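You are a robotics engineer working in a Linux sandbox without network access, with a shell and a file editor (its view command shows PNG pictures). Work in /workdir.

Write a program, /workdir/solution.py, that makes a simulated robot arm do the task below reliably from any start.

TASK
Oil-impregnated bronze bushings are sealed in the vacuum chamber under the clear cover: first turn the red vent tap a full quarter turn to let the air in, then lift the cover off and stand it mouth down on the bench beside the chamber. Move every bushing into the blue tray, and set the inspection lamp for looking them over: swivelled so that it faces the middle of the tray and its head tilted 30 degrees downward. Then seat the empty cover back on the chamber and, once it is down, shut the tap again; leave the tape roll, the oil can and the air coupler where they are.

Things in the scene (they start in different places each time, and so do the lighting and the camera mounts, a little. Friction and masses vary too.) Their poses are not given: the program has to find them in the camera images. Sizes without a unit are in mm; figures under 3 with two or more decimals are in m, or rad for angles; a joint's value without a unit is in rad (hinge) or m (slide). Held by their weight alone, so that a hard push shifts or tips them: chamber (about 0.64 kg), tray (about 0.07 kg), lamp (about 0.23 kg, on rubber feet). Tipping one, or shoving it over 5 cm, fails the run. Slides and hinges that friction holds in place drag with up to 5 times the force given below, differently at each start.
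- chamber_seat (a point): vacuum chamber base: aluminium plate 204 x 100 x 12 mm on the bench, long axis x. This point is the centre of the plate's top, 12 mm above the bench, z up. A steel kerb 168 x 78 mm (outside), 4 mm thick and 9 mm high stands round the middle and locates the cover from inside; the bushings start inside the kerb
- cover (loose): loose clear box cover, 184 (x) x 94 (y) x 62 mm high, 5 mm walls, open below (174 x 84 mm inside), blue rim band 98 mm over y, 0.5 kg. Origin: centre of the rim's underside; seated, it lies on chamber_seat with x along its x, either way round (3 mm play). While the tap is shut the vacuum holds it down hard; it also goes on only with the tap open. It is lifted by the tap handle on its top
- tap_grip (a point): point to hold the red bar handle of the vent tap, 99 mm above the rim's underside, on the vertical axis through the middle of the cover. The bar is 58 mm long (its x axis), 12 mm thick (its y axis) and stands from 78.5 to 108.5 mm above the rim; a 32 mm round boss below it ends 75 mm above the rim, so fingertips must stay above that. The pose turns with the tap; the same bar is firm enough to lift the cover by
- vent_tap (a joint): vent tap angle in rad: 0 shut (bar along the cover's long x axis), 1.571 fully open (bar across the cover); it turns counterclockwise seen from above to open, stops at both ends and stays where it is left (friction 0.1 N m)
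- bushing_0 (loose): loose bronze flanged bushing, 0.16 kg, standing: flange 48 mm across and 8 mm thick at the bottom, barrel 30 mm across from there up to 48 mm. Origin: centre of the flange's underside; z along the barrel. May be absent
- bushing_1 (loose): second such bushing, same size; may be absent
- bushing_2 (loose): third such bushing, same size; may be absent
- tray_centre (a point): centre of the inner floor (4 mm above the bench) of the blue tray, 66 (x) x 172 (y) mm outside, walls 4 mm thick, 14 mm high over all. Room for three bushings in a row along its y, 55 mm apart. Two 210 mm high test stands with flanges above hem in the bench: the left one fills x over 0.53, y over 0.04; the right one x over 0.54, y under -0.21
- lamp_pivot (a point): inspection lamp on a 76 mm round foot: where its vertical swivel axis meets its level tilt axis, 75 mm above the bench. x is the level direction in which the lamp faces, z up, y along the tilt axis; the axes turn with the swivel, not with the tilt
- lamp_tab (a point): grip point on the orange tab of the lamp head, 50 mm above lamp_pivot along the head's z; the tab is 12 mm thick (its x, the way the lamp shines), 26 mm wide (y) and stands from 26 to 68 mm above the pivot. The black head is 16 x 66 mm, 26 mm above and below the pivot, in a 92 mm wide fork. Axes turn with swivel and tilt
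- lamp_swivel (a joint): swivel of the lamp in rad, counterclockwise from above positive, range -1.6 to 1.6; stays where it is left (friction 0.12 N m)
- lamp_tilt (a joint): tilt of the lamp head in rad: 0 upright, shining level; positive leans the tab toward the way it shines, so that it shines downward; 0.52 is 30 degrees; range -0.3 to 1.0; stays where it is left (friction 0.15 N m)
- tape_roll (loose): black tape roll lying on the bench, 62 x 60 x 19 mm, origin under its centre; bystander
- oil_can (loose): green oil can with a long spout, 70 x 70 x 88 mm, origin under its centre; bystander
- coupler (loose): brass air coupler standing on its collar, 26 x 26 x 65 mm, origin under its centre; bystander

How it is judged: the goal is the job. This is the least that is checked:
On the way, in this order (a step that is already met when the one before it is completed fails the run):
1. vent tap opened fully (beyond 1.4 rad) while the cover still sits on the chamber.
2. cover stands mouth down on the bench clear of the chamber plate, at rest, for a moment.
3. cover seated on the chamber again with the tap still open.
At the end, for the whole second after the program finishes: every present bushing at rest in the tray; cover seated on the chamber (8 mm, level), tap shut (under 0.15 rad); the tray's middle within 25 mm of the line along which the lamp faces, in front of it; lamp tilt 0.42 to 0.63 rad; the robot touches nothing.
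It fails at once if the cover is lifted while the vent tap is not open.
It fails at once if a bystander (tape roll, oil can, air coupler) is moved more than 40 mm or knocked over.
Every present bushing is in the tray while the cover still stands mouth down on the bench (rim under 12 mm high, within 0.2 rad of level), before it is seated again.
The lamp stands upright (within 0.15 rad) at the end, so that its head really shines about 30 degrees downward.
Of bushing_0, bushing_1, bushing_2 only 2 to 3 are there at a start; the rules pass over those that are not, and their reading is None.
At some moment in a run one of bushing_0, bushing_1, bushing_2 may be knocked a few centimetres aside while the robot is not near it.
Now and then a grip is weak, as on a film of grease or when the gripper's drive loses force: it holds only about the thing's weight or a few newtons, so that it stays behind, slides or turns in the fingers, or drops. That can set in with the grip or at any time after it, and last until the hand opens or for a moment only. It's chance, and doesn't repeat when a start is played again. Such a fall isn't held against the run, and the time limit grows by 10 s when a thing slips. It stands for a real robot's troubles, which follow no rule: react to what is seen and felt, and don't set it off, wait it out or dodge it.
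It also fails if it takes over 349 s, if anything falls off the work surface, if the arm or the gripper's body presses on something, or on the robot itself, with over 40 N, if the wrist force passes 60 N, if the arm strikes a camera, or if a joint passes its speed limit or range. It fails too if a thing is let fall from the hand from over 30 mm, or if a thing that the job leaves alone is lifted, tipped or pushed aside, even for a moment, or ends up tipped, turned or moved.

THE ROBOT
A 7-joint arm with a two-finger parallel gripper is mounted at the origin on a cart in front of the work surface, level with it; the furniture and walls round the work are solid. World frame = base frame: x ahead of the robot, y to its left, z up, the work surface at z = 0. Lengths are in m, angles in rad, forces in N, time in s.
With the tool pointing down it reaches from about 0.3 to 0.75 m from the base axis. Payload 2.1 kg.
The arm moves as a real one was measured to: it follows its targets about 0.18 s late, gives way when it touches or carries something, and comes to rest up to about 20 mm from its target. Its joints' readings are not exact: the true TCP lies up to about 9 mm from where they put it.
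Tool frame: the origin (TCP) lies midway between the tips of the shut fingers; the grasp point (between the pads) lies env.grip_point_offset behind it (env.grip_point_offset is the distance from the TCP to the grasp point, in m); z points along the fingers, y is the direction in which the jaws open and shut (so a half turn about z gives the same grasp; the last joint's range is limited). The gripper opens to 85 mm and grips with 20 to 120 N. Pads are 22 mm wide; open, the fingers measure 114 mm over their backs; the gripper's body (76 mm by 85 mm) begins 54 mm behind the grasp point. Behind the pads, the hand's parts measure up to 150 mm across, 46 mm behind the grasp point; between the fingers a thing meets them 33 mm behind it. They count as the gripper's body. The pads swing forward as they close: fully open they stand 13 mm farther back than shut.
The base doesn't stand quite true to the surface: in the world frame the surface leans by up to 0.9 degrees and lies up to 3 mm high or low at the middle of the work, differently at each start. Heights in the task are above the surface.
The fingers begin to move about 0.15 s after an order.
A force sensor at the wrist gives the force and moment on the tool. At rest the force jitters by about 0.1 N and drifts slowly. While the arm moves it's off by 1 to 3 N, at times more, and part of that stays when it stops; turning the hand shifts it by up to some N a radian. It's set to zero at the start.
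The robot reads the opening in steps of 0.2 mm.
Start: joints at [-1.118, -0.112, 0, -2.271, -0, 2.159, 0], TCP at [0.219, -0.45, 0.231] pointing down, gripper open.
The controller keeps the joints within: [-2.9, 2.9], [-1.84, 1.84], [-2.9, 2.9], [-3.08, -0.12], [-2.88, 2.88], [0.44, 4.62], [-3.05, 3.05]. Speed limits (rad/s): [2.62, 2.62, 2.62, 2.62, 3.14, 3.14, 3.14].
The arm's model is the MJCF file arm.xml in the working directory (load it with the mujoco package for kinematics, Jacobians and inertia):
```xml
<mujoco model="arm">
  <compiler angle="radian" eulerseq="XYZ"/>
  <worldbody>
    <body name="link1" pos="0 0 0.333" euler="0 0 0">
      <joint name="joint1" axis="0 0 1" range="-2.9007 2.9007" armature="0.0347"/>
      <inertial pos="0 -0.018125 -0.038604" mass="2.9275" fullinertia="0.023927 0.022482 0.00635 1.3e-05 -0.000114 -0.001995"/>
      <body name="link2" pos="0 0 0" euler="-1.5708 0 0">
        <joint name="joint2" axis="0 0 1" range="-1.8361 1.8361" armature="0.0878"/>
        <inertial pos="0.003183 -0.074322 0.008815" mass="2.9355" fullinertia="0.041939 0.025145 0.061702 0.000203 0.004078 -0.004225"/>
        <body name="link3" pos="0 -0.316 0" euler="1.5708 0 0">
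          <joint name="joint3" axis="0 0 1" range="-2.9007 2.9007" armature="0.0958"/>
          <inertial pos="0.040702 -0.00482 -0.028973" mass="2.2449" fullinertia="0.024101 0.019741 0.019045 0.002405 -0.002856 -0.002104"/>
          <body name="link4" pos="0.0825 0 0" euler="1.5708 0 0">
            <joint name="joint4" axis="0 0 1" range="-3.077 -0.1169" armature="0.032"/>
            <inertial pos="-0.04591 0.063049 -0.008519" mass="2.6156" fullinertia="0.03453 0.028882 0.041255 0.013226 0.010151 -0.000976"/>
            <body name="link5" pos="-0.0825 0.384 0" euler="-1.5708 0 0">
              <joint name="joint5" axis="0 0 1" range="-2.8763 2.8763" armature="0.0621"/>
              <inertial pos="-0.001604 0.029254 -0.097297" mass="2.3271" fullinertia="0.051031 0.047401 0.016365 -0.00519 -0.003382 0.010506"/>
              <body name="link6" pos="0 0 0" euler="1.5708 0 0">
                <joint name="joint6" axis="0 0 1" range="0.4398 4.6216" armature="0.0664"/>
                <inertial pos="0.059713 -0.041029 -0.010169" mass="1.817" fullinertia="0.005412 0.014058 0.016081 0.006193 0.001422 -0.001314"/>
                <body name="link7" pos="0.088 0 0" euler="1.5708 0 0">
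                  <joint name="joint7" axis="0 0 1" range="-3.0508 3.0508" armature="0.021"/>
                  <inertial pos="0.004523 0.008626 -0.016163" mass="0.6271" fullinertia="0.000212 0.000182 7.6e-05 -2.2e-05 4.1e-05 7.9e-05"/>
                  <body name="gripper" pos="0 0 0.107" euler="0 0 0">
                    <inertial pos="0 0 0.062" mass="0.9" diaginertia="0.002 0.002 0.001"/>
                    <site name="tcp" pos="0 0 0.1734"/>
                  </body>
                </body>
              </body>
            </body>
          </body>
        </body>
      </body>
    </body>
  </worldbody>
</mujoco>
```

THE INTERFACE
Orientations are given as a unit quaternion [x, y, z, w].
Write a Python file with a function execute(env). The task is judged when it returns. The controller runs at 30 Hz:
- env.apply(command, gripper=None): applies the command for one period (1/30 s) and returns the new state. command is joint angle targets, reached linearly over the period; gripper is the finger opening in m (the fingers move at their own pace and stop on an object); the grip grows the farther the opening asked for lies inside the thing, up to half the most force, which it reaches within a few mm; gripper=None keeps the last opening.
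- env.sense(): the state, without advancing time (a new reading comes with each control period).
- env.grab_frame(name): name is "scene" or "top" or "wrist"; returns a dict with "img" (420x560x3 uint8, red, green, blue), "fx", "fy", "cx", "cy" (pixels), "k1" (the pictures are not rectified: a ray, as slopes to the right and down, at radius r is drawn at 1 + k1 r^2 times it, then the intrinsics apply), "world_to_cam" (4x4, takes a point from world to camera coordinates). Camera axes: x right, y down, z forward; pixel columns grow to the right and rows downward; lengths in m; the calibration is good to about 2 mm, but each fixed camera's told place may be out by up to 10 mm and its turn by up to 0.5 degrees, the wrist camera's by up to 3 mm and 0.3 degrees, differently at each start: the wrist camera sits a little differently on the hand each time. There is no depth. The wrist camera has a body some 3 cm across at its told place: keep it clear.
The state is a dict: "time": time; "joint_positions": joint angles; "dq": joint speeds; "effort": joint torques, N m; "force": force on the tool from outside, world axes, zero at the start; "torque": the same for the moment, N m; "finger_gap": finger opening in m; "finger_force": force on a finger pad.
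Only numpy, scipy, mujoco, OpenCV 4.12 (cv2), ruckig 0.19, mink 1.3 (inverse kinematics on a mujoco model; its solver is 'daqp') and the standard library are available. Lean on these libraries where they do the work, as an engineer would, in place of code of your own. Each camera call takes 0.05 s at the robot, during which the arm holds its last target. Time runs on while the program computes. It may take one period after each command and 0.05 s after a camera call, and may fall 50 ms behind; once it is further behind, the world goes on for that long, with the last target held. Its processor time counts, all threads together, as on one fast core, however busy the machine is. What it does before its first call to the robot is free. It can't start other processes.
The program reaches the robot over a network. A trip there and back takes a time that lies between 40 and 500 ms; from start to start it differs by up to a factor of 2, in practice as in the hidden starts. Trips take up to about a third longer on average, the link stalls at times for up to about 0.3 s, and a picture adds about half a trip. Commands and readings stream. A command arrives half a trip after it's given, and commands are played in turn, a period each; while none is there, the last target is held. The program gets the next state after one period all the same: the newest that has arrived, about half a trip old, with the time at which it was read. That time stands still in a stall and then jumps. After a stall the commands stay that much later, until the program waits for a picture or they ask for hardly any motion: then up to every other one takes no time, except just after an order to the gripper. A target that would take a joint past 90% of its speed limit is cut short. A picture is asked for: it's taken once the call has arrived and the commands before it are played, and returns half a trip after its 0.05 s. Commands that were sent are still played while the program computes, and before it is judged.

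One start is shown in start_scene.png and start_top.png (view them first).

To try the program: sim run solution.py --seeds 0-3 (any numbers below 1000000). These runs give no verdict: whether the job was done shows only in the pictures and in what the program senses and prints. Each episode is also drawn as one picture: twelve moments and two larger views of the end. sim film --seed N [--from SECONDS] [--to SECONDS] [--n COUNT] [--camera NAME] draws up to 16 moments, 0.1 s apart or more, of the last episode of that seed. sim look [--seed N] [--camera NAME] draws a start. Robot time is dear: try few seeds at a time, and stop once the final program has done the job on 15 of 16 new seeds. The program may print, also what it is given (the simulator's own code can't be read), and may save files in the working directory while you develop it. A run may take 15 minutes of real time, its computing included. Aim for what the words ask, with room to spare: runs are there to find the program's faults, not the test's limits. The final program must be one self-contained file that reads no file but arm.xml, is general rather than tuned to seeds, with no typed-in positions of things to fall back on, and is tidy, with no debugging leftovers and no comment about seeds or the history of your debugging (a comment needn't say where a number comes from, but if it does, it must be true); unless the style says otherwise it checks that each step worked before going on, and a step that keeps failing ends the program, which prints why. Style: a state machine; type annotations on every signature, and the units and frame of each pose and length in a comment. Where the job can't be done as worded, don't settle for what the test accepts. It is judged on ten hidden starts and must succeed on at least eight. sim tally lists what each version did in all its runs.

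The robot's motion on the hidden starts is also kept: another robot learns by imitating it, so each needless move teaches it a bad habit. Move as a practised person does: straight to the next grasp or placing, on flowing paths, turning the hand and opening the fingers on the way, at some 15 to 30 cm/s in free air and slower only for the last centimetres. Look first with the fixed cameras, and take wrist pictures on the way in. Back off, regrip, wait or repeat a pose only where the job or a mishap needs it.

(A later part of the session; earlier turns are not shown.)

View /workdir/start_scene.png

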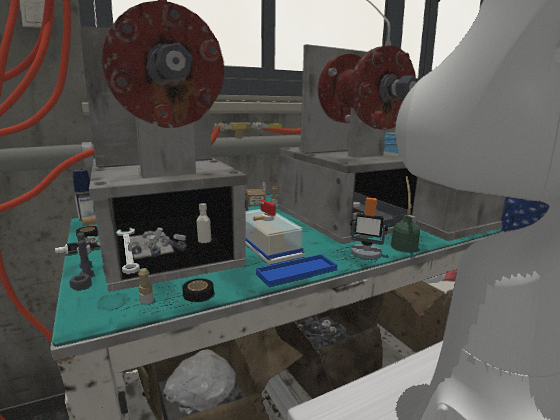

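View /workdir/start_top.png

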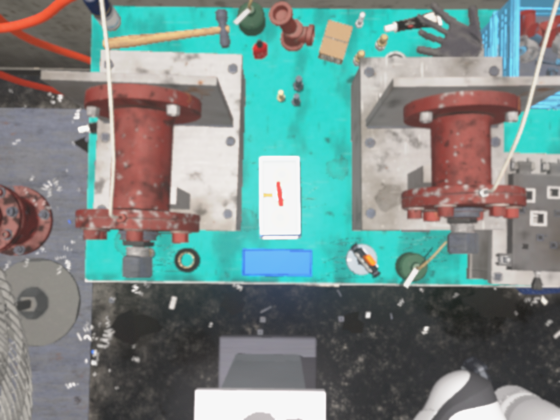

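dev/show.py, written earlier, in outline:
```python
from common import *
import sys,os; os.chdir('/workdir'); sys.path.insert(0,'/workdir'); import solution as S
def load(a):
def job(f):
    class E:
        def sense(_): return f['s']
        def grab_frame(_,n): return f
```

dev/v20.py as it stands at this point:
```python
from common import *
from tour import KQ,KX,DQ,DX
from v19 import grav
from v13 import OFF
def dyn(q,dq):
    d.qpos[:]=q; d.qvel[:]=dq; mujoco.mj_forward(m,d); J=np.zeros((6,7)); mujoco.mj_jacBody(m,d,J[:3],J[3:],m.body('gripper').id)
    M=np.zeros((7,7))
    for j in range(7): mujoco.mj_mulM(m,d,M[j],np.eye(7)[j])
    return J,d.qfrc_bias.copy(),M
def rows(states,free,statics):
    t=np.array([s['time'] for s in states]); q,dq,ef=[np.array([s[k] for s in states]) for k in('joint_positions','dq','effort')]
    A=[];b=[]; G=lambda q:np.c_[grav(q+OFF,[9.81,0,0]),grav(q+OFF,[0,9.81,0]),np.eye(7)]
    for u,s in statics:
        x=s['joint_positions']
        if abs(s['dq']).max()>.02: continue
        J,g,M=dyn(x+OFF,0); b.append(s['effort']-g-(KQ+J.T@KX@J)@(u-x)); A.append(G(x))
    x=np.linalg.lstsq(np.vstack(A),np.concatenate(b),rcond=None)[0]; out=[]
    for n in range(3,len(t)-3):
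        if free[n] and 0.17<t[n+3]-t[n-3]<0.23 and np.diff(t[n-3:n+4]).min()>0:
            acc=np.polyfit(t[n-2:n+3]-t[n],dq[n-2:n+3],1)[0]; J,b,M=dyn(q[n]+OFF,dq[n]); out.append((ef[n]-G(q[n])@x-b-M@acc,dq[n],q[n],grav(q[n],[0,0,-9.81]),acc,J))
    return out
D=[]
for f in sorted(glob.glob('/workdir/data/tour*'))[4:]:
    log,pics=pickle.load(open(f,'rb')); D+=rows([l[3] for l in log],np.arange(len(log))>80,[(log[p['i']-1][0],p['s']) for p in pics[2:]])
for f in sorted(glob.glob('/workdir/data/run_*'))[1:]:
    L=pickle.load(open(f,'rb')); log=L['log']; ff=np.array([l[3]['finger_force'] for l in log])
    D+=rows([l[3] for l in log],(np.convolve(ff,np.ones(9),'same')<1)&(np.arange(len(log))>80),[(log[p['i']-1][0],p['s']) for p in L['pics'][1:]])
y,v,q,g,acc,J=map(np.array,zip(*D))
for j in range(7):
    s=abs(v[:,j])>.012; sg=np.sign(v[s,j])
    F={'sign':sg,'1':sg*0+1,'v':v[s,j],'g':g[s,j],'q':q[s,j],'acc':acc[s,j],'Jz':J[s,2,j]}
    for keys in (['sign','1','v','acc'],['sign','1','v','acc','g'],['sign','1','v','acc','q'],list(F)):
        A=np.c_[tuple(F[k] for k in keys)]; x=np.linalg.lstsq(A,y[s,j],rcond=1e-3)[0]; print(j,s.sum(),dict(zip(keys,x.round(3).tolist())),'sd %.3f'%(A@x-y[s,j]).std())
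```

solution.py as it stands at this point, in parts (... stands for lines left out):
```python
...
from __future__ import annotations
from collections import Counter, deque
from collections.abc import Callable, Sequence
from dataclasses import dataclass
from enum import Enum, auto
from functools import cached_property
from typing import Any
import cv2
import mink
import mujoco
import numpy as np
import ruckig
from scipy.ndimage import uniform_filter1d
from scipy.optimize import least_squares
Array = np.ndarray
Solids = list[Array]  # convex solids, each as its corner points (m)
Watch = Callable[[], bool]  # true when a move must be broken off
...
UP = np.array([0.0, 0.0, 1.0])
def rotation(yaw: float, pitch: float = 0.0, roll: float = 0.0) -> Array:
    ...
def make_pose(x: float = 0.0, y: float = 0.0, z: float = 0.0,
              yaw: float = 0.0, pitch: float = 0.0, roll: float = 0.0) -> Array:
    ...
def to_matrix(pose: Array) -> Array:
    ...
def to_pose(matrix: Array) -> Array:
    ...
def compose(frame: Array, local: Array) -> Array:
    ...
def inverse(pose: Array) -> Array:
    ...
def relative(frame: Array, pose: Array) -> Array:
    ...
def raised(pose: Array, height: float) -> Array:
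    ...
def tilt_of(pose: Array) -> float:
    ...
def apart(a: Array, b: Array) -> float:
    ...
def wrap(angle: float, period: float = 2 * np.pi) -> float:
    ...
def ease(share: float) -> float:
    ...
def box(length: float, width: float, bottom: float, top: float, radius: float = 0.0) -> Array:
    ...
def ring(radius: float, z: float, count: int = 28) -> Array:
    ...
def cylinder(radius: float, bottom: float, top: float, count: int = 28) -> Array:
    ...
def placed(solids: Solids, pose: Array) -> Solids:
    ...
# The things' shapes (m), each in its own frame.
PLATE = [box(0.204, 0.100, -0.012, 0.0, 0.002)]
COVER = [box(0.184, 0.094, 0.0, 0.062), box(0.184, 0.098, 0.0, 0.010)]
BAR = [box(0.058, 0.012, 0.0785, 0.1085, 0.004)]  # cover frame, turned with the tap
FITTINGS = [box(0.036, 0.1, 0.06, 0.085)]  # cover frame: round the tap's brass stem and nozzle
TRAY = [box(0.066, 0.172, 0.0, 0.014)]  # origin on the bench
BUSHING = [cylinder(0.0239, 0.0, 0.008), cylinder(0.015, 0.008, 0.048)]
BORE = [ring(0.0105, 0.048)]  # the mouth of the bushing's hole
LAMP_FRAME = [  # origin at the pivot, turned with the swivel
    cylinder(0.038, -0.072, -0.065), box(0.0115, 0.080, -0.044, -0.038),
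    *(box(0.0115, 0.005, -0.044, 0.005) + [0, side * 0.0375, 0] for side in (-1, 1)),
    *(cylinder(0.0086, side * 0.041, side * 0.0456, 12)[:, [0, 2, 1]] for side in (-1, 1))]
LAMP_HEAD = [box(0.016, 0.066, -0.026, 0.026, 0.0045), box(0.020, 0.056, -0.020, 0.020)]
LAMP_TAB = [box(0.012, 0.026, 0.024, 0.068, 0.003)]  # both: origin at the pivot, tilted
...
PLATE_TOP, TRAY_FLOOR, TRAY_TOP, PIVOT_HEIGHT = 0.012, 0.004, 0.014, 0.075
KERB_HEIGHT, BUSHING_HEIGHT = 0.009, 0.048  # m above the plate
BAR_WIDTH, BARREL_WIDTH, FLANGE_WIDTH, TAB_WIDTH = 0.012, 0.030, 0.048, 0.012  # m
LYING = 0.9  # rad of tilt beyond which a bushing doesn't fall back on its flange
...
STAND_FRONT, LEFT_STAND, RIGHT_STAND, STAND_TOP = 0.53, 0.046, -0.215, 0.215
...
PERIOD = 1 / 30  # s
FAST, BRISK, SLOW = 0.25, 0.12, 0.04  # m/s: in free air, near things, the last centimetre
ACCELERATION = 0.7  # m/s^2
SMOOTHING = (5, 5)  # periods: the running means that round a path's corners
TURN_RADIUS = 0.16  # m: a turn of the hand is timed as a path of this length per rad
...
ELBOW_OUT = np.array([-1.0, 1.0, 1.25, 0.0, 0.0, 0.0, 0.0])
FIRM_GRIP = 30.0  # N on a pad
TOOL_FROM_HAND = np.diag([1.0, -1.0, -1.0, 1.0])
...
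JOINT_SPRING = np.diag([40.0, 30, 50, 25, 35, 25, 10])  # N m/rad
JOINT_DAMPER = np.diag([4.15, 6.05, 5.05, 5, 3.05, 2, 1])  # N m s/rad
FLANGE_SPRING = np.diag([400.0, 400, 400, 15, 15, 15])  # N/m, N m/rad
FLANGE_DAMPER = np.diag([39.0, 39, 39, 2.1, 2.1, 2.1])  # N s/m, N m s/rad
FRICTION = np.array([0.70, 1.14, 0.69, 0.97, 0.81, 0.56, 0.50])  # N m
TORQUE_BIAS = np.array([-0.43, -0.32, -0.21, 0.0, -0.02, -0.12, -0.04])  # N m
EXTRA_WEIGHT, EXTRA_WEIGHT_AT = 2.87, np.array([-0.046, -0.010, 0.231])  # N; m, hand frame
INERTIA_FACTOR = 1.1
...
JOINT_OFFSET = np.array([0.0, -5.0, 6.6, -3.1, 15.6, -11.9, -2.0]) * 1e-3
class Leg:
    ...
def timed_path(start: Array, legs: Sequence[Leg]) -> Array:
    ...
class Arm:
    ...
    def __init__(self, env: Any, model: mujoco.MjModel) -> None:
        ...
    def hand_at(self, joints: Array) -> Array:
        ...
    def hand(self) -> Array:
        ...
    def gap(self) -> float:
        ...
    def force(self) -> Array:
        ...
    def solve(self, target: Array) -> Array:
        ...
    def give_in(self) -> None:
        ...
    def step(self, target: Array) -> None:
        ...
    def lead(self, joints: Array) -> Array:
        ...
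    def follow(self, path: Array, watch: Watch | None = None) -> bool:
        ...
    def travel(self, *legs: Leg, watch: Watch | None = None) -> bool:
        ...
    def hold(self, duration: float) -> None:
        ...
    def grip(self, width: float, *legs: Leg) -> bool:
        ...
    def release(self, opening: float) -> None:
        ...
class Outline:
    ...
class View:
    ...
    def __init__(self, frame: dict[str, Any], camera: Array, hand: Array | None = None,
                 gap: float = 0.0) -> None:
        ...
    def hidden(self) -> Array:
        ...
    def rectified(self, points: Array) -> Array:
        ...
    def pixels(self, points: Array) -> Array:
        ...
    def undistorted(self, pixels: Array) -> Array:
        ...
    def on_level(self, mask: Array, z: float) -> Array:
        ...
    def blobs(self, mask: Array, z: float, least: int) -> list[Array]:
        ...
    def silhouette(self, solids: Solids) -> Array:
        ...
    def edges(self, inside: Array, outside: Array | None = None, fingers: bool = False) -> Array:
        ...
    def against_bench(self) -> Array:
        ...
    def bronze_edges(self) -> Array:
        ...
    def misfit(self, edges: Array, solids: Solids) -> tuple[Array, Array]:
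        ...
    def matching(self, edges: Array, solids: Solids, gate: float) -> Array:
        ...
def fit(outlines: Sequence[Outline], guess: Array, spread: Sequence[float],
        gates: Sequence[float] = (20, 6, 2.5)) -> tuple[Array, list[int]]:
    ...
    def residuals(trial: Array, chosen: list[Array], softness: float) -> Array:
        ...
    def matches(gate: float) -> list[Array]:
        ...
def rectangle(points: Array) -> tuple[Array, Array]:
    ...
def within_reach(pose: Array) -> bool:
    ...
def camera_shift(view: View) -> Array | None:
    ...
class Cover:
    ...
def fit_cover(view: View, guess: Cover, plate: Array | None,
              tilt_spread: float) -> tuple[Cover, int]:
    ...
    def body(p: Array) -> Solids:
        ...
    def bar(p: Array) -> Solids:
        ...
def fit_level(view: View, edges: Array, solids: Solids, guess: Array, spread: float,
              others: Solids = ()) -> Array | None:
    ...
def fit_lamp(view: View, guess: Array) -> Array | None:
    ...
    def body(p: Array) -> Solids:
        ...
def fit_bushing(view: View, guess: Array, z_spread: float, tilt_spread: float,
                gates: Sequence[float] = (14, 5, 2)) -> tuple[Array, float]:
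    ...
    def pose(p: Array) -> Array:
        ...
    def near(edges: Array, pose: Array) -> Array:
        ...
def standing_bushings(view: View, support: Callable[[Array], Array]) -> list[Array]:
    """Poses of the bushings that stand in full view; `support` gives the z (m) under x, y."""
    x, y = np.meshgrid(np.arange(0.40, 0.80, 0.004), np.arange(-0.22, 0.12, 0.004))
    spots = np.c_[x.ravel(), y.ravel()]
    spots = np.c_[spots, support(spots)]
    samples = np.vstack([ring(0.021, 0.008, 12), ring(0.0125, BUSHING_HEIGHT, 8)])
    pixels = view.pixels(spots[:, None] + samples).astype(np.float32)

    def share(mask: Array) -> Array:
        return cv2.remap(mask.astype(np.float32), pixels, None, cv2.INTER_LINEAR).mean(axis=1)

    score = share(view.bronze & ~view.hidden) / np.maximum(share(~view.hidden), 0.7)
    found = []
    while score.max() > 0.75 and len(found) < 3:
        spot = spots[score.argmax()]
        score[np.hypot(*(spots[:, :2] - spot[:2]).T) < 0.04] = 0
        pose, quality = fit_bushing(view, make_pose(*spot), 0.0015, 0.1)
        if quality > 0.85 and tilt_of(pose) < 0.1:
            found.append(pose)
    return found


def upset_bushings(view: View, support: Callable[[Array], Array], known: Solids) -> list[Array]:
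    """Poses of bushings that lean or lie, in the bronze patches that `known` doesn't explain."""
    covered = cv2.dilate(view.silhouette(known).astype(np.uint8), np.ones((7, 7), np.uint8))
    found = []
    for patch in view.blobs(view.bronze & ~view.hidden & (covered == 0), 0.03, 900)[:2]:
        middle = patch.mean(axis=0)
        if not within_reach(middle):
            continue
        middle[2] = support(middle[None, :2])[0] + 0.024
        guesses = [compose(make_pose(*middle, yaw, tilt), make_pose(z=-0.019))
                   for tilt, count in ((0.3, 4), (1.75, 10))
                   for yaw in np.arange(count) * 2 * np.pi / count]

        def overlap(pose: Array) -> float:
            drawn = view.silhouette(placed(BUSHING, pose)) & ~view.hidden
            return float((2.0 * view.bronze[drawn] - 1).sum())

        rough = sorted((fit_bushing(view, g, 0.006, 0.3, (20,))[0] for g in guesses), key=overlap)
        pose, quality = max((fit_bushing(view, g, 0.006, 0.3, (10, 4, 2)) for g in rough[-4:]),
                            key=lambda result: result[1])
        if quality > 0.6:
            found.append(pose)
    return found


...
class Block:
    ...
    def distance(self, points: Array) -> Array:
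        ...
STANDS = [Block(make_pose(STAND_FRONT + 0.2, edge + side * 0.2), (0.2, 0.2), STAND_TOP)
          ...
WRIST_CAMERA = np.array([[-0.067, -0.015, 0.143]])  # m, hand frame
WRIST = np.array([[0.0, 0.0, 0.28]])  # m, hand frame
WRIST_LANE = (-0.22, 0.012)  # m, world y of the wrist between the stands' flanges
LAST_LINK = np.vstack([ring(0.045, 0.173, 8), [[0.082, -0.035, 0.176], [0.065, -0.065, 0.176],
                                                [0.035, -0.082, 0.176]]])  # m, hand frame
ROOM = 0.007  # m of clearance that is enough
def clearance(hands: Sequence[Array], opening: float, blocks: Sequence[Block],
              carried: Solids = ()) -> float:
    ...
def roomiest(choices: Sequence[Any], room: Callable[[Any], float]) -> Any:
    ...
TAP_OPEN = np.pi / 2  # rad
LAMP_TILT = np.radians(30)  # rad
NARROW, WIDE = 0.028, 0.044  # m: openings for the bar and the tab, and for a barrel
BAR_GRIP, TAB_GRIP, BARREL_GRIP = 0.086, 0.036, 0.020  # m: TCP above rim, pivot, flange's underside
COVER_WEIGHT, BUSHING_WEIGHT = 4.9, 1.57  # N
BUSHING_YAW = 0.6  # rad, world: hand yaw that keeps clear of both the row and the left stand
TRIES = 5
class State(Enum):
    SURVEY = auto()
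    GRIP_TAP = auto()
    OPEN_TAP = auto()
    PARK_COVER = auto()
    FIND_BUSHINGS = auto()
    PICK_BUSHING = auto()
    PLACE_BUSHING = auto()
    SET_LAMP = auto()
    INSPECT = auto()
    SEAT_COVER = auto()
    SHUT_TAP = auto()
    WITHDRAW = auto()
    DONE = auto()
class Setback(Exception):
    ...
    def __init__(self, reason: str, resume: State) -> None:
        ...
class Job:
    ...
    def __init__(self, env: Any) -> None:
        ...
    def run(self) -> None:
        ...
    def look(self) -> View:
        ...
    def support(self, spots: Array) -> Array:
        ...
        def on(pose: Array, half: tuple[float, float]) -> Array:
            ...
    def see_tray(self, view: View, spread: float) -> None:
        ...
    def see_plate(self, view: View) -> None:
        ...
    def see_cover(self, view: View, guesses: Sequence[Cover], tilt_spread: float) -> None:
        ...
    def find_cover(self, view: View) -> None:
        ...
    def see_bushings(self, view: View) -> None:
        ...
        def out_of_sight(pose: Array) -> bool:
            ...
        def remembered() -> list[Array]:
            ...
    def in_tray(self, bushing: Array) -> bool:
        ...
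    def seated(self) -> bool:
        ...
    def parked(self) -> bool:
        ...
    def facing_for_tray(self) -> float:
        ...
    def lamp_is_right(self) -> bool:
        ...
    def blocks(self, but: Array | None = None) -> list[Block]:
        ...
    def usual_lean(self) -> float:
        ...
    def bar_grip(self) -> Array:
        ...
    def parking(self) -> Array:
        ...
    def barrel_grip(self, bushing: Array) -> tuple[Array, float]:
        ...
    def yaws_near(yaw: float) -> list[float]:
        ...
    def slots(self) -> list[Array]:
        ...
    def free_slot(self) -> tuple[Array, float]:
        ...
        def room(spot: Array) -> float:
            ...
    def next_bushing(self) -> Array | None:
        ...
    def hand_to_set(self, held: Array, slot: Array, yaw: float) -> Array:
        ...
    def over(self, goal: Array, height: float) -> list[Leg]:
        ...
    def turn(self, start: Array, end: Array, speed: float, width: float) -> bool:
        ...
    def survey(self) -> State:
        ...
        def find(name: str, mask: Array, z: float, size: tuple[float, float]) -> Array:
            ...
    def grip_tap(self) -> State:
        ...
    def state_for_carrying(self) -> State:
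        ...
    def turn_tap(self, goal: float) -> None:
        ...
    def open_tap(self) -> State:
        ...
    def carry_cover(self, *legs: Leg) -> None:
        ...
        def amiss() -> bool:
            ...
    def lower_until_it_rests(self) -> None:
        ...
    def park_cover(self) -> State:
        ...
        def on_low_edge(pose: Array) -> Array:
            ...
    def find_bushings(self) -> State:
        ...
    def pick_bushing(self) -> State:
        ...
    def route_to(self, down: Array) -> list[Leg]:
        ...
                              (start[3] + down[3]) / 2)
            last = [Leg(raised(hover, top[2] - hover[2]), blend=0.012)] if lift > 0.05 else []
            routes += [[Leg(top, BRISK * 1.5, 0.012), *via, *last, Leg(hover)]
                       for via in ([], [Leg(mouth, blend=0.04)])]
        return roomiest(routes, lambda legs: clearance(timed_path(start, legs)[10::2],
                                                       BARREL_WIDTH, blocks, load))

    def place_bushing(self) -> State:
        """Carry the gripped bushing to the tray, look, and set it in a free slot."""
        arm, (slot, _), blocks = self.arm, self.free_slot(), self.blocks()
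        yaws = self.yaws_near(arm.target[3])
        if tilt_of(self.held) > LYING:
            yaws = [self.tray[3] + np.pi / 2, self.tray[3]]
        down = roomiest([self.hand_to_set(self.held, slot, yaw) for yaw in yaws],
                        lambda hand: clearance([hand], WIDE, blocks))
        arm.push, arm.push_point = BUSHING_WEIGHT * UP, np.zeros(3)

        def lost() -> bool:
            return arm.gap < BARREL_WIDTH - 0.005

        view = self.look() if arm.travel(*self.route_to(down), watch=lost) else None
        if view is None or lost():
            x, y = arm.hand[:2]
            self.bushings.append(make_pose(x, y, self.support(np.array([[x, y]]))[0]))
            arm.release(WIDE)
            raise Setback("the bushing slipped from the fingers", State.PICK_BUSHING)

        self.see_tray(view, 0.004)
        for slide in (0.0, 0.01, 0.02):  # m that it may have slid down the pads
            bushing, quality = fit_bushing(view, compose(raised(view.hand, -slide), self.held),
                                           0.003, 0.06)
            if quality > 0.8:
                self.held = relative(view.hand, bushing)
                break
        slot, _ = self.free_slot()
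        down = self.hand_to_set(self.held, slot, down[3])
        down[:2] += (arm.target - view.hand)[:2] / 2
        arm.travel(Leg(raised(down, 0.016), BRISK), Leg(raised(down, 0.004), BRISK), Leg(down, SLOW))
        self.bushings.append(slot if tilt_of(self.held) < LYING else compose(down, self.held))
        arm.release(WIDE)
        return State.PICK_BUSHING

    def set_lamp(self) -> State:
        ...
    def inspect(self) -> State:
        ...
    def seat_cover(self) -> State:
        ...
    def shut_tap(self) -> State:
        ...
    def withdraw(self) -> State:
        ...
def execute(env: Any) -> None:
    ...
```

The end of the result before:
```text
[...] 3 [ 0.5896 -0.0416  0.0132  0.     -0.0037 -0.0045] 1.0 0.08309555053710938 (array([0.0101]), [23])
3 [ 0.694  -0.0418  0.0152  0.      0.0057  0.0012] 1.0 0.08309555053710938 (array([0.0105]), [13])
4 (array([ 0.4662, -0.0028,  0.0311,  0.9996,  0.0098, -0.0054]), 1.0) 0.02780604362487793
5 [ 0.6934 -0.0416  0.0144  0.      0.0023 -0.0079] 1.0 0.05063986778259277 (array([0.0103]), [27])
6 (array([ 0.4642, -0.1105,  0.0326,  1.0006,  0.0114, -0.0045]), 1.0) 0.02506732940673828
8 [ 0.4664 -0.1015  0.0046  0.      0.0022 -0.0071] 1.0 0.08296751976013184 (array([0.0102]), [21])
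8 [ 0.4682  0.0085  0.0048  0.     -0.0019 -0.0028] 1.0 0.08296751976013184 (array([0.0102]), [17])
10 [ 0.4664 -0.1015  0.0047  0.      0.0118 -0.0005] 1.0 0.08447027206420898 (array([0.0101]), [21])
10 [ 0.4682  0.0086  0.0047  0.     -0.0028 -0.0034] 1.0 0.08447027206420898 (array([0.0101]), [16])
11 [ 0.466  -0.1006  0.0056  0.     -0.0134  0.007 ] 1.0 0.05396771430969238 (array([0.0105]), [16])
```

```bash
cd /workdir; python - <<'E'
s=open('solution.py').read()
a=s.index("    samples = np.vstack([ring(0.021"); b=s.index("    found = []\n    while score")
s=s[:a]+'''    bronze = view.bronze & ~view.hidden

    def share(mask: Array, samples: Array) -> Array:
        """For each spot, the share of the samples (m, bushing frame) that fall on the mask."""
        pixels = view.pixels(spots[:, None] + samples).astype(np.float32)
        return cv2.remap(mask.astype(np.float32), pixels, None, cv2.INTER_LINEAR).mean(axis=1)

    spots = spots[share(bronze, ring(0.019, 0.008, 3)) > 0.3]
    if not len(spots):
        return []
    samples = np.vstack([ring(0.021, 0.008, 12), ring(0.0125, BUSHING_HEIGHT, 8)])
    score = share(bronze, samples) / np.maximum(share(~view.hidden, samples), 0.7)
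'''+s[b:]
s=s.replace("ring(0.0105, 0.048)","ring(0.0102, 0.048)")
open('solution.py','w').write(s)
E
cat > dev/rep.py <<'E'
from show import *
def report(fn):
    L=pickle.load(open(fn,'rb')); log=L['log']; P=L['pics']; ev=L['ev']; A=job(P[0]).arm
    F=np.array([l[3]['force'] for l in log]); push=np.array([l[5] for l in log]); T=np.array([l[3]['torque'] for l in log])
    print(fn[-17:],' '.join('%s:%.0f/%.0f'%(e[0][:6],np.abs(F[e[1]+6:n[1]+6,2]).max(),np.hypot(*F[e[1]+6:n[1]+6,:2].T).max()) for e,n in zip(ev,ev[1:]+[(0,len(log))]) if n[1]>e[1]+6))
    err=np.array([(A.hand_at(f['s']['joint_positions']+S.JOINT_OFFSET)-log[f['i']-1][2])*1e3 for f in P[1:]])
    print('   track rms',np.sqrt((err**2).mean(0)).round(1),'max',np.abs(err).max(0).round(1))
    k=L['end']; rel=S.relative
    lamps=[e[3]['lamp'] for e in ev if e[0]=='inspect']
    print('   bush',[(rel(k['tray'],b)[:3]*1e3).round(1).tolist()+[round(S.tilt_of(b),2)] for b in k['b']],'cover',(rel(k['plate'],k['cover'][:6])*1e3).round(1),'tap %.3f'%k['cover'][6])
    l=k['lamp']; print('   lamp aim %.3f tilt %.3f'%(S.wrap(l[3]-np.arctan2(*(k['tray']-l)[1::-1])),l[4]),'moved',((l-lamps[0])[:3]*1e3).round(1) if lamps else '', 'tray',[e[3]['tray'][:2].round(4).tolist() for e in ev if e[0]=='place_bushing'][:1],k['tray'][:2],'plate',ev[2][3]['plate'][:4],k['plate'][:4])
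for fn in sorted(glob.glob('/workdir/data/run_*'))[-int(sys.argv[1]):]: report(fn)
E
sim run dev/wrap.py --seeds 1-3; cd dev; python rep.py 3
```

```text
seed 1: stopped at 18.51 s: the arm or the gripper's body pressed on something with over 40 N (gripper body on test_stand_1_c3) (18.51 s, 0.14 s of it while the program computed)
  peaks (forces smoothed over 0.04 s; joint_speed as a share of its limit): {'wrist_N': 40.0, 'joint_speed': 0.56}
  printed:
    data/run_1799220963721.pkl shift [-0.0026  0.0021 -0.0008]
seed 2: ran (42.35 s, 0.29 s of it while the program computed)
  peaks (forces smoothed over 0.04 s; joint_speed as a share of its limit): {'wrist_N': 21.12, 'joint_speed': 0.55}
  printed:
    Done: 2 bushings in the tray, lamp set, chamber shut.
    data/run_1799220999062.pkl shift [-0.0031 -0.0001 -0.0003]
seed 3: ran (47.99 s, 0.33 s of it while the program computed)
  peaks (forces smoothed over 0.04 s; joint_speed as a share of its limit): {'wrist_N': 21.18, 'joint_speed': 0.55}
  printed:
    Done: 3 bushings in the tray, lamp set, chamber shut.
    data/run_1799221011711.pkl shift [-0.0017 -0.0002 -0.0003]
seed 1 drawn, picture: /workdir/pics/film_31_1.png
seed 2 drawn, picture: /workdir/pics/film_31_2.png
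seed 3 drawn, picture: /workdir/pics/film_31_3.png
3 run
1799220963721.pkl grip_t:6/4 open_t:9/3 park_c:8/4 find_b:3/3 pick_b:4/2 place_:4/3 pick_b:8/31
   track rms [1.1 0.3 0.8 3.9 2.6 2. ] max [1.5 0.4 1.  7.7 5.1 3.1]
   bush [[225.6, -11.5, 9.5, 0.02], [0.0, 38.0, 4.0, 0.0]] cover [   0.8 -111.8  -13.2   16.1    7.4    9. ] tap 1.578
   lamp aim 1.166 tilt 0.000 moved  tray [[0.463, -0.0216]] [ 0.4638 -0.0291] plate [ 0.636  -0.0312  0.0108  0.0476] [ 0.6362 -0.0313  0.0118  0.0431]
1799220999062.pkl grip_t:9/3 open_t:9/3 park_c:7/3 find_b:2/3 pick_b:3/2 place_:3/2 pick_b:3/3 place_:4/4 set_la:21/4 inspec:2/3 grip_t:3/3 seat_c:8/5 shut_t:10/2 withdr:8/2
   track rms [0.7 0.4 0.5 3.4 1.2 2.8] max [1.8 0.7 1.2 7.7 2.  8.5]
   bush [[0.1, -38.1, 1.0, 0.01], [0.2, 39.2, 0.8, 0.01]] cover [ -0.    0.9  -1.6 -22.1  10.6  12.6] tap -0.006
   lamp aim -0.002 tilt 0.550 moved [-1.  -0.7  2. ] tray [[0.466, -0.0444]] [ 0.4668 -0.0454] plate [ 0.6262 -0.0439  0.0114 -0.0454] [ 0.626  -0.0439  0.0122 -0.044 ]
1799221011711.pkl grip_t:9/3 open_t:10/3 park_c:7/3 find_b:4/4 pick_b:2/3 place_:5/4 pick_b:3/3 place_:4/4 pick_b:3/3 place_:5/3 set_la:22/4 inspec:4/4 grip_t:11/5 seat_c:7/3 shut_t:9/3 withdr:8/3
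   track rms [0.7 0.5 0.4 3.2 1.3 2. ] max [1.7 0.9 0.8 7.6 2.7 3.6]
   bush [[1.3, -55.4, 1.7, 0.01], [-4.8, 11.7, 1.6, 0.02], [0.3, 59.5, 1.7, 0.02]] cover [  1.2   0.1  -0.8 -14.5  -9.2  -1.8] tap -0.002
   lamp aim -0.008 tilt 0.541 moved [-0.6 -3.5  0.4] tray [[0.4621, -0.0711]] [ 0.4603 -0.0673] plate [ 0.6184 -0.0462  0.0114  0.0079] [ 0.6206 -0.0453  0.0118  0.01  ]
```

```bash
cd /workdir/dev; python - <<'E'
from show import *
L=load('1799220963721'); log=L['log']; j=job(L['pics'][-1]); A=j.arm
print(L['ev'][-1],[(f['st'],f['i']) for f in L['pics']])
for n in range(len(log)-30,len(log),1):
    h=A.hand_at(log[n][3]['joint_positions']+S.JOINT_OFFSET); print(n,(h*1e3).round(1),(log[n][2]*1e3).round(0),log[n][3]['force'].round(1),log[n][3]['torque'].round(2),round(log[n][3]['finger_gap']*1e3,1),round(S.clearance([h],.044,S.STANDS)*1e3,1))
E
python show.py 1799221011711; cd ..; sim film --seed 1 --from 17.9 --to 18.6 --n 4
```

View /workdir/pics/a.png

View /workdir/pics/p.png

```text
('pick_bushing', 451, 17.0667, {'plate': array([ 0.6362, -0.0313,  0.0118,  0.0431,  0.    ,  0.    ]), 'tray': array([ 0.4638, -0.0291,  0.0011,  0.0276,  0.    ,  0.    ]), 'lamp': array([ 0.4641, -0.2397,  0.075 ,  2.7378,  0.    ,  0.    ]), 'held': array([-0.001 ,  0.0002, -0.0187, -0.    ,  0.0076,  0.0074]), 'cover': array([ 0.6418, -0.1429, -0.0014,  0.0593,  0.0074,  0.009 ,  1.5775]), 'b': array([[ 0.6897, -0.0343,  0.0106,  0.    ,  0.0146,  0.0041],
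       [ 0.4628,  0.0089,  0.0051,  0.0276, -0.    ,  0.    ]])}) [('survey', 0), ('grip_tap', 88), ('open_tap', 187), ('find_bushings', 305), ('place_bushing', 419)]
460 [464.4   9.2  23.7 599.5  -0.2   1.6] [464.   9.  40. 600.   0.   0.] [0.1 0.6 0. ] [0.01 0.07 0.02] 44.0 19.6
461 [464.4   9.2  23.7 599.5  -0.2   1.5] [464.   9.  45. 600.   0.   0.] [0.2 0.6 0.1] [0.   0.07 0.01] 44.0 19.6
462 [464.4   9.2  23.7 599.5  -0.2   1.5] [464.   9.  50. 600.   0.   0.] [0.3 0.6 0.1] [0.03 0.08 0.  ] 44.0 19.7
463 [464.5   9.2  23.8 599.6  -0.2   1.3] [464.   9.  57. 600.   0.   0.] [ 0.2  0.4 -0.3] [-0.01  0.1   0.02] 44.0 19.7
464 [464.7   9.2  24.1 599.8  -0.7   0.8] [464.   9.  63. 600.   0.   0.] [ 0.   0.9 -1.3] [-0.02  0.12  0.01] 44.0 19.5
465 [465.    9.4  25.  599.7  -1.5   0.2] [465.   9.  70. 599.   0.   0.] [ 0.   1.  -1.1] [0.02 0.08 0.01] 44.0 19.4
466 [465.2   9.4  26.1 599.2  -1.5   0.1] [465.   9.  76. 597.   0.   0.] [-0.8  0.8 -1. ] [-0.    0.08  0.01] 44.0 19.4
467 [465.4   9.5  28.3 598.9  -1.3   0.1] [467.   9.  81. 592.   0.   0.] [-0.6  0.6 -1.4] [0.01 0.07 0.01] 44.0 19.3
468 [465.5   9.5  33.2 599.   -0.9   0.2] [469.   8.  85. 583.   0.   0.] [ 0.5  1.8 -1. ] [0.02 0.09 0.01] 44.0 19.3
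469 [465.6   9.5  37.5 599.   -0.7  -0.2] [472.   8.  88. 569.   0.   0.] [ 1.   2.8 -1.2] [0.02 0.09 0.01] 44.0 19.3
470 [465.7   9.3  42.6 599.   -0.4  -0.7] [477.   7.  90. 550.   0.   0.] [-0.2  0.7 -0.7] [0.   0.09 0.02] 44.0 19.3
471 [465.7   9.2  48.5 599.1  -0.2  -1.2] [483.   5.  92. 527.   0.   0.] [ 0.5  0.3 -1.3] [0.01 0.09 0.01] 44.0 19.3
472 [465.8   9.2  54.9 599.2  -0.1  -1.5] [490.   4.  93. 501.   0.   0.] [ 0.7  1.2 -0.8] [0.   0.08 0.01] 44.0 19.3
473 [465.9   9.2  61.8 599.3  -0.1  -1.7] [498.   2.  94. 472.   0.   0.] [2.5 0.9 1.1] [0.02 0.08 0.03] 44.0 22.8
474 [465.9   9.2  65.2 599.3  -0.1  -1.7] [505.   1.  95. 442.   0.   0.] [1.3 1.  1.2] [0.02 0.12 0.  ] 44.0 26.3
475 [465.9   9.2  72.  599.1  -0.5  -1.7] [513.  -1.  95. 411.   0.   0.] [0.6 1.3 0.1] [-0.    0.09 -0.  ] 44.0 30.0
476 [466.2   9.5  80.7 596.1  -1.4  -1.2] [522.  -3.  96. 379.   0.   0.] [-0.5  1.5  1. ] [0.04 0.18 0.02] 44.0 38.7
477 [467.6   9.3  86.1 591.2  -1.7  -0.1] [530.  -4.  97. 348.   0.   0.] [-1.8  1.3  1.8] [0.05 0.24 0.01] 44.0 44.2
478 [468.7   8.9  87.8 587.6  -1.8   0.6] [538.  -6.  98. 317.   0.   0.] [-1.5  2.2  1.4] [0.09 0.24 0.02] 44.0 45.9
479 [472.    8.   90.4 574.   -2.4   1.9] [546.  -8.  99. 285.   0.   0.] [-0.7  2.   0.8] [0.04 0.21 0.02] 44.0 48.5
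480 [478.3   6.3  92.6 545.8  -3.6   3.7] [554.  -9. 100. 254.   0.   0.] [0.3 0.  0.9] [0.02 0.23 0.  ] 44.0 42.6
481 [484.8   4.8  93.7 517.7  -4.8   5.5] [562. -11. 101. 223.   0.   0.] [-1.2  1.   1.3] [0.01 0.18 0.01] 44.0 34.8
482 [492.3   3.1  94.4 486.5  -5.6   7.3] [570. -13. 102. 191.   0.   0.] [-0.6  1.3  0.8] [0.02 0.14 0.01] 44.0 25.9
483 [496.3   2.2  94.6 470.3  -5.6   8.1] [578. -14. 103. 160.   0.   0.] [-0.1  1.2  1.3] [0.01 0.14 0.01] 44.0 21.2
484 [504.6   0.3  94.9 437.1  -5.2   9.1] [586. -16. 103. 129.   0.   0.] [0.8 1.5 0.1] [-0.04  0.1   0.01] 44.0 11.4
485 [517.4  -2.5  95.5 387.4  -4.5  10.1] [595. -18. 104.  97.   0.   0.] [1.6 1.2 1.2] [-0.03  0.07  0.01] 44.0 4.9
486 [525.9  -4.3  96.1 354.6  -4.   10.4] [603. -19. 105.  66.   0.   0.] [ 0.8  1.  -0.8] [-0.01  0.06  0.01] 44.0 6.1
487 [534.4  -6.   96.8 322.1  -3.5  10.4] [611. -21. 106.  34.   0.   0.] [ 1.9  1.7 -0. ] [-0.01  0.05  0.  ] 44.0 4.5
488 [542.8  -7.5  97.6 290.3  -3.1  10.2] [619. -23. 107.   3.   0.   0.] [-29.    2.6   8.4] [0.98 5.6  3.11] 44.0 -6.0
489 [540.1  -7.1  95.9 281.2  23.9  15.9] [627. -24. 108. -28.   0.   0.] [-30.8   0.7   1.9] [0.27 6.25 2.08] 44.0 -6.6
  0.0    0 survey |   0.0    0 grip_tap |   4.8  129 open_tap |   6.8  180 park_cover |   9.4  256 find_bushings |  11.1  298 pick_bushing |  13.0  353 place_bushing |  15.7  425 pick_bushing |  19.3  525 place_bushing |  22.2  605 pick_bushing |  25.9  705 place_bushing |  28.9  789 pick_bushing |  28.9  789 set_lamp |  34.9  959 inspect |  36.5 1000 grip_tap |  40.0 1092 seat_cover |  43.1 1166 shut_tap |  45.1 1220 withdraw | 
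  3.4 grip_tap       [ 0.629 -0.052  0.183  0.152  0.16  -0.003] err [ 1.2 -0.2  0.8  0.   0.3 -2.8] F [-0.7 -0.2 -0.4] gap 28.1
  6.8 open_tap       [ 0.618 -0.048  0.097  1.605  0.133 -0.004] err [-0.1  0.9 -0.5  1.8  2.7 -1.1] F [-0.9  0.7  7.2] gap 10.8
 11.1 find_bushings  [ 0.632 -0.058  0.177  0.709  0.001 -0.   ] err [ 0.6  0.6 -0.2 -7.6  0.9 -0.3] F [-0.1  0.  -0.6] gap 44.0
 14.6 place_bushing  [ 0.461 -0.017  0.06   0.601 -0.     0.001] err [-0.6  0.7 -0.2  0.5 -0.2  0.7] F [-0.4 -0.1 -2. ] gap 28.4
 17.6 pick_bushing   [ 0.628 -0.046  0.116  0.097 -0.     0.001] err [ 0.7  0.1 -0.2 -3.  -0.2  1.3] F [-0.  -0.1 -0.5] gap 44.0
 21.2 place_bushing  [ 0.463 -0.124  0.061  0.602 -0.002  0.002] err [-0.4  0.9  0.   2.3 -1.5  2. ] F [-0.1  0.  -2.2] gap 28.4
 24.4 pick_bushing   [ 0.682 -0.046  0.117  0.399 -0.001  0.002] err [ 0.8  0.2 -0.4 -1.2 -0.6  2.1] F [-0.4  0.2 -0.2] gap 44.0
 27.9 place_bushing  [ 0.462 -0.071  0.06   0.802  0.     0.001] err [-0.9  0.6 -0.5  2.5  0.2  1. ] F [-0.1 -0.4 -2.4] gap 28.4
 31.1 set_lamp       [ 0.476 -0.236  0.2    0.874  0.001 -0.   ] err [ 0.1 -0.  -0.   1.3  1.4 -0.5] F [ 0.1  0.1 -0.1] gap 28.1
 36.5 inspect        [ 0.511 -0.134  0.214  0.254  0.001  0.003] err [ 0.2  0.7 -0.6  3.9  1.   3.4] F [-0.   0.1 -0.3] gap 28.1
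 38.4 grip_tap       [ 0.622 -0.098  0.183  1.595  0.141  0.001] err [ 0.  -0.3  0.1  6.8 -0.1  1.1] F [-0.2 -0.2 -0.2] gap 28.1
 41.8 seat_cover     [ 0.62  -0.045  0.124  1.577  0.134 -0.   ] err [-0.1  0.5 -0.5 -0.6 -1.8 -0.5] F [-0.2 -0.3 -5. ] gap 10.8
 43.1 seat_cover     [ 0.621 -0.045  0.097  1.58   0.128  0.006] err [ 0.2  0.6  0.2 -1.3 -0.9 -1.8] F [-2.  -0.2  2.2] gap 10.8
 45.1 shut_tap       [ 0.621 -0.045  0.096 -0.01   0.131  0.002] err [-1.7 -0.6 -0.4 -1.4  2.5 -3.6] F [-2.2 -0.5  7.9] gap 10.8
 46.6 withdraw       [ 0.631 -0.045  0.172 -0.01   0.13  -0.001] err [ 0.1 -0.4  0.8 -0.1 -0.7 -3. ] F [ 0.2 -0.1 -0.3] gap 28.1
picture: /workdir/pics/part_3_1.png
```

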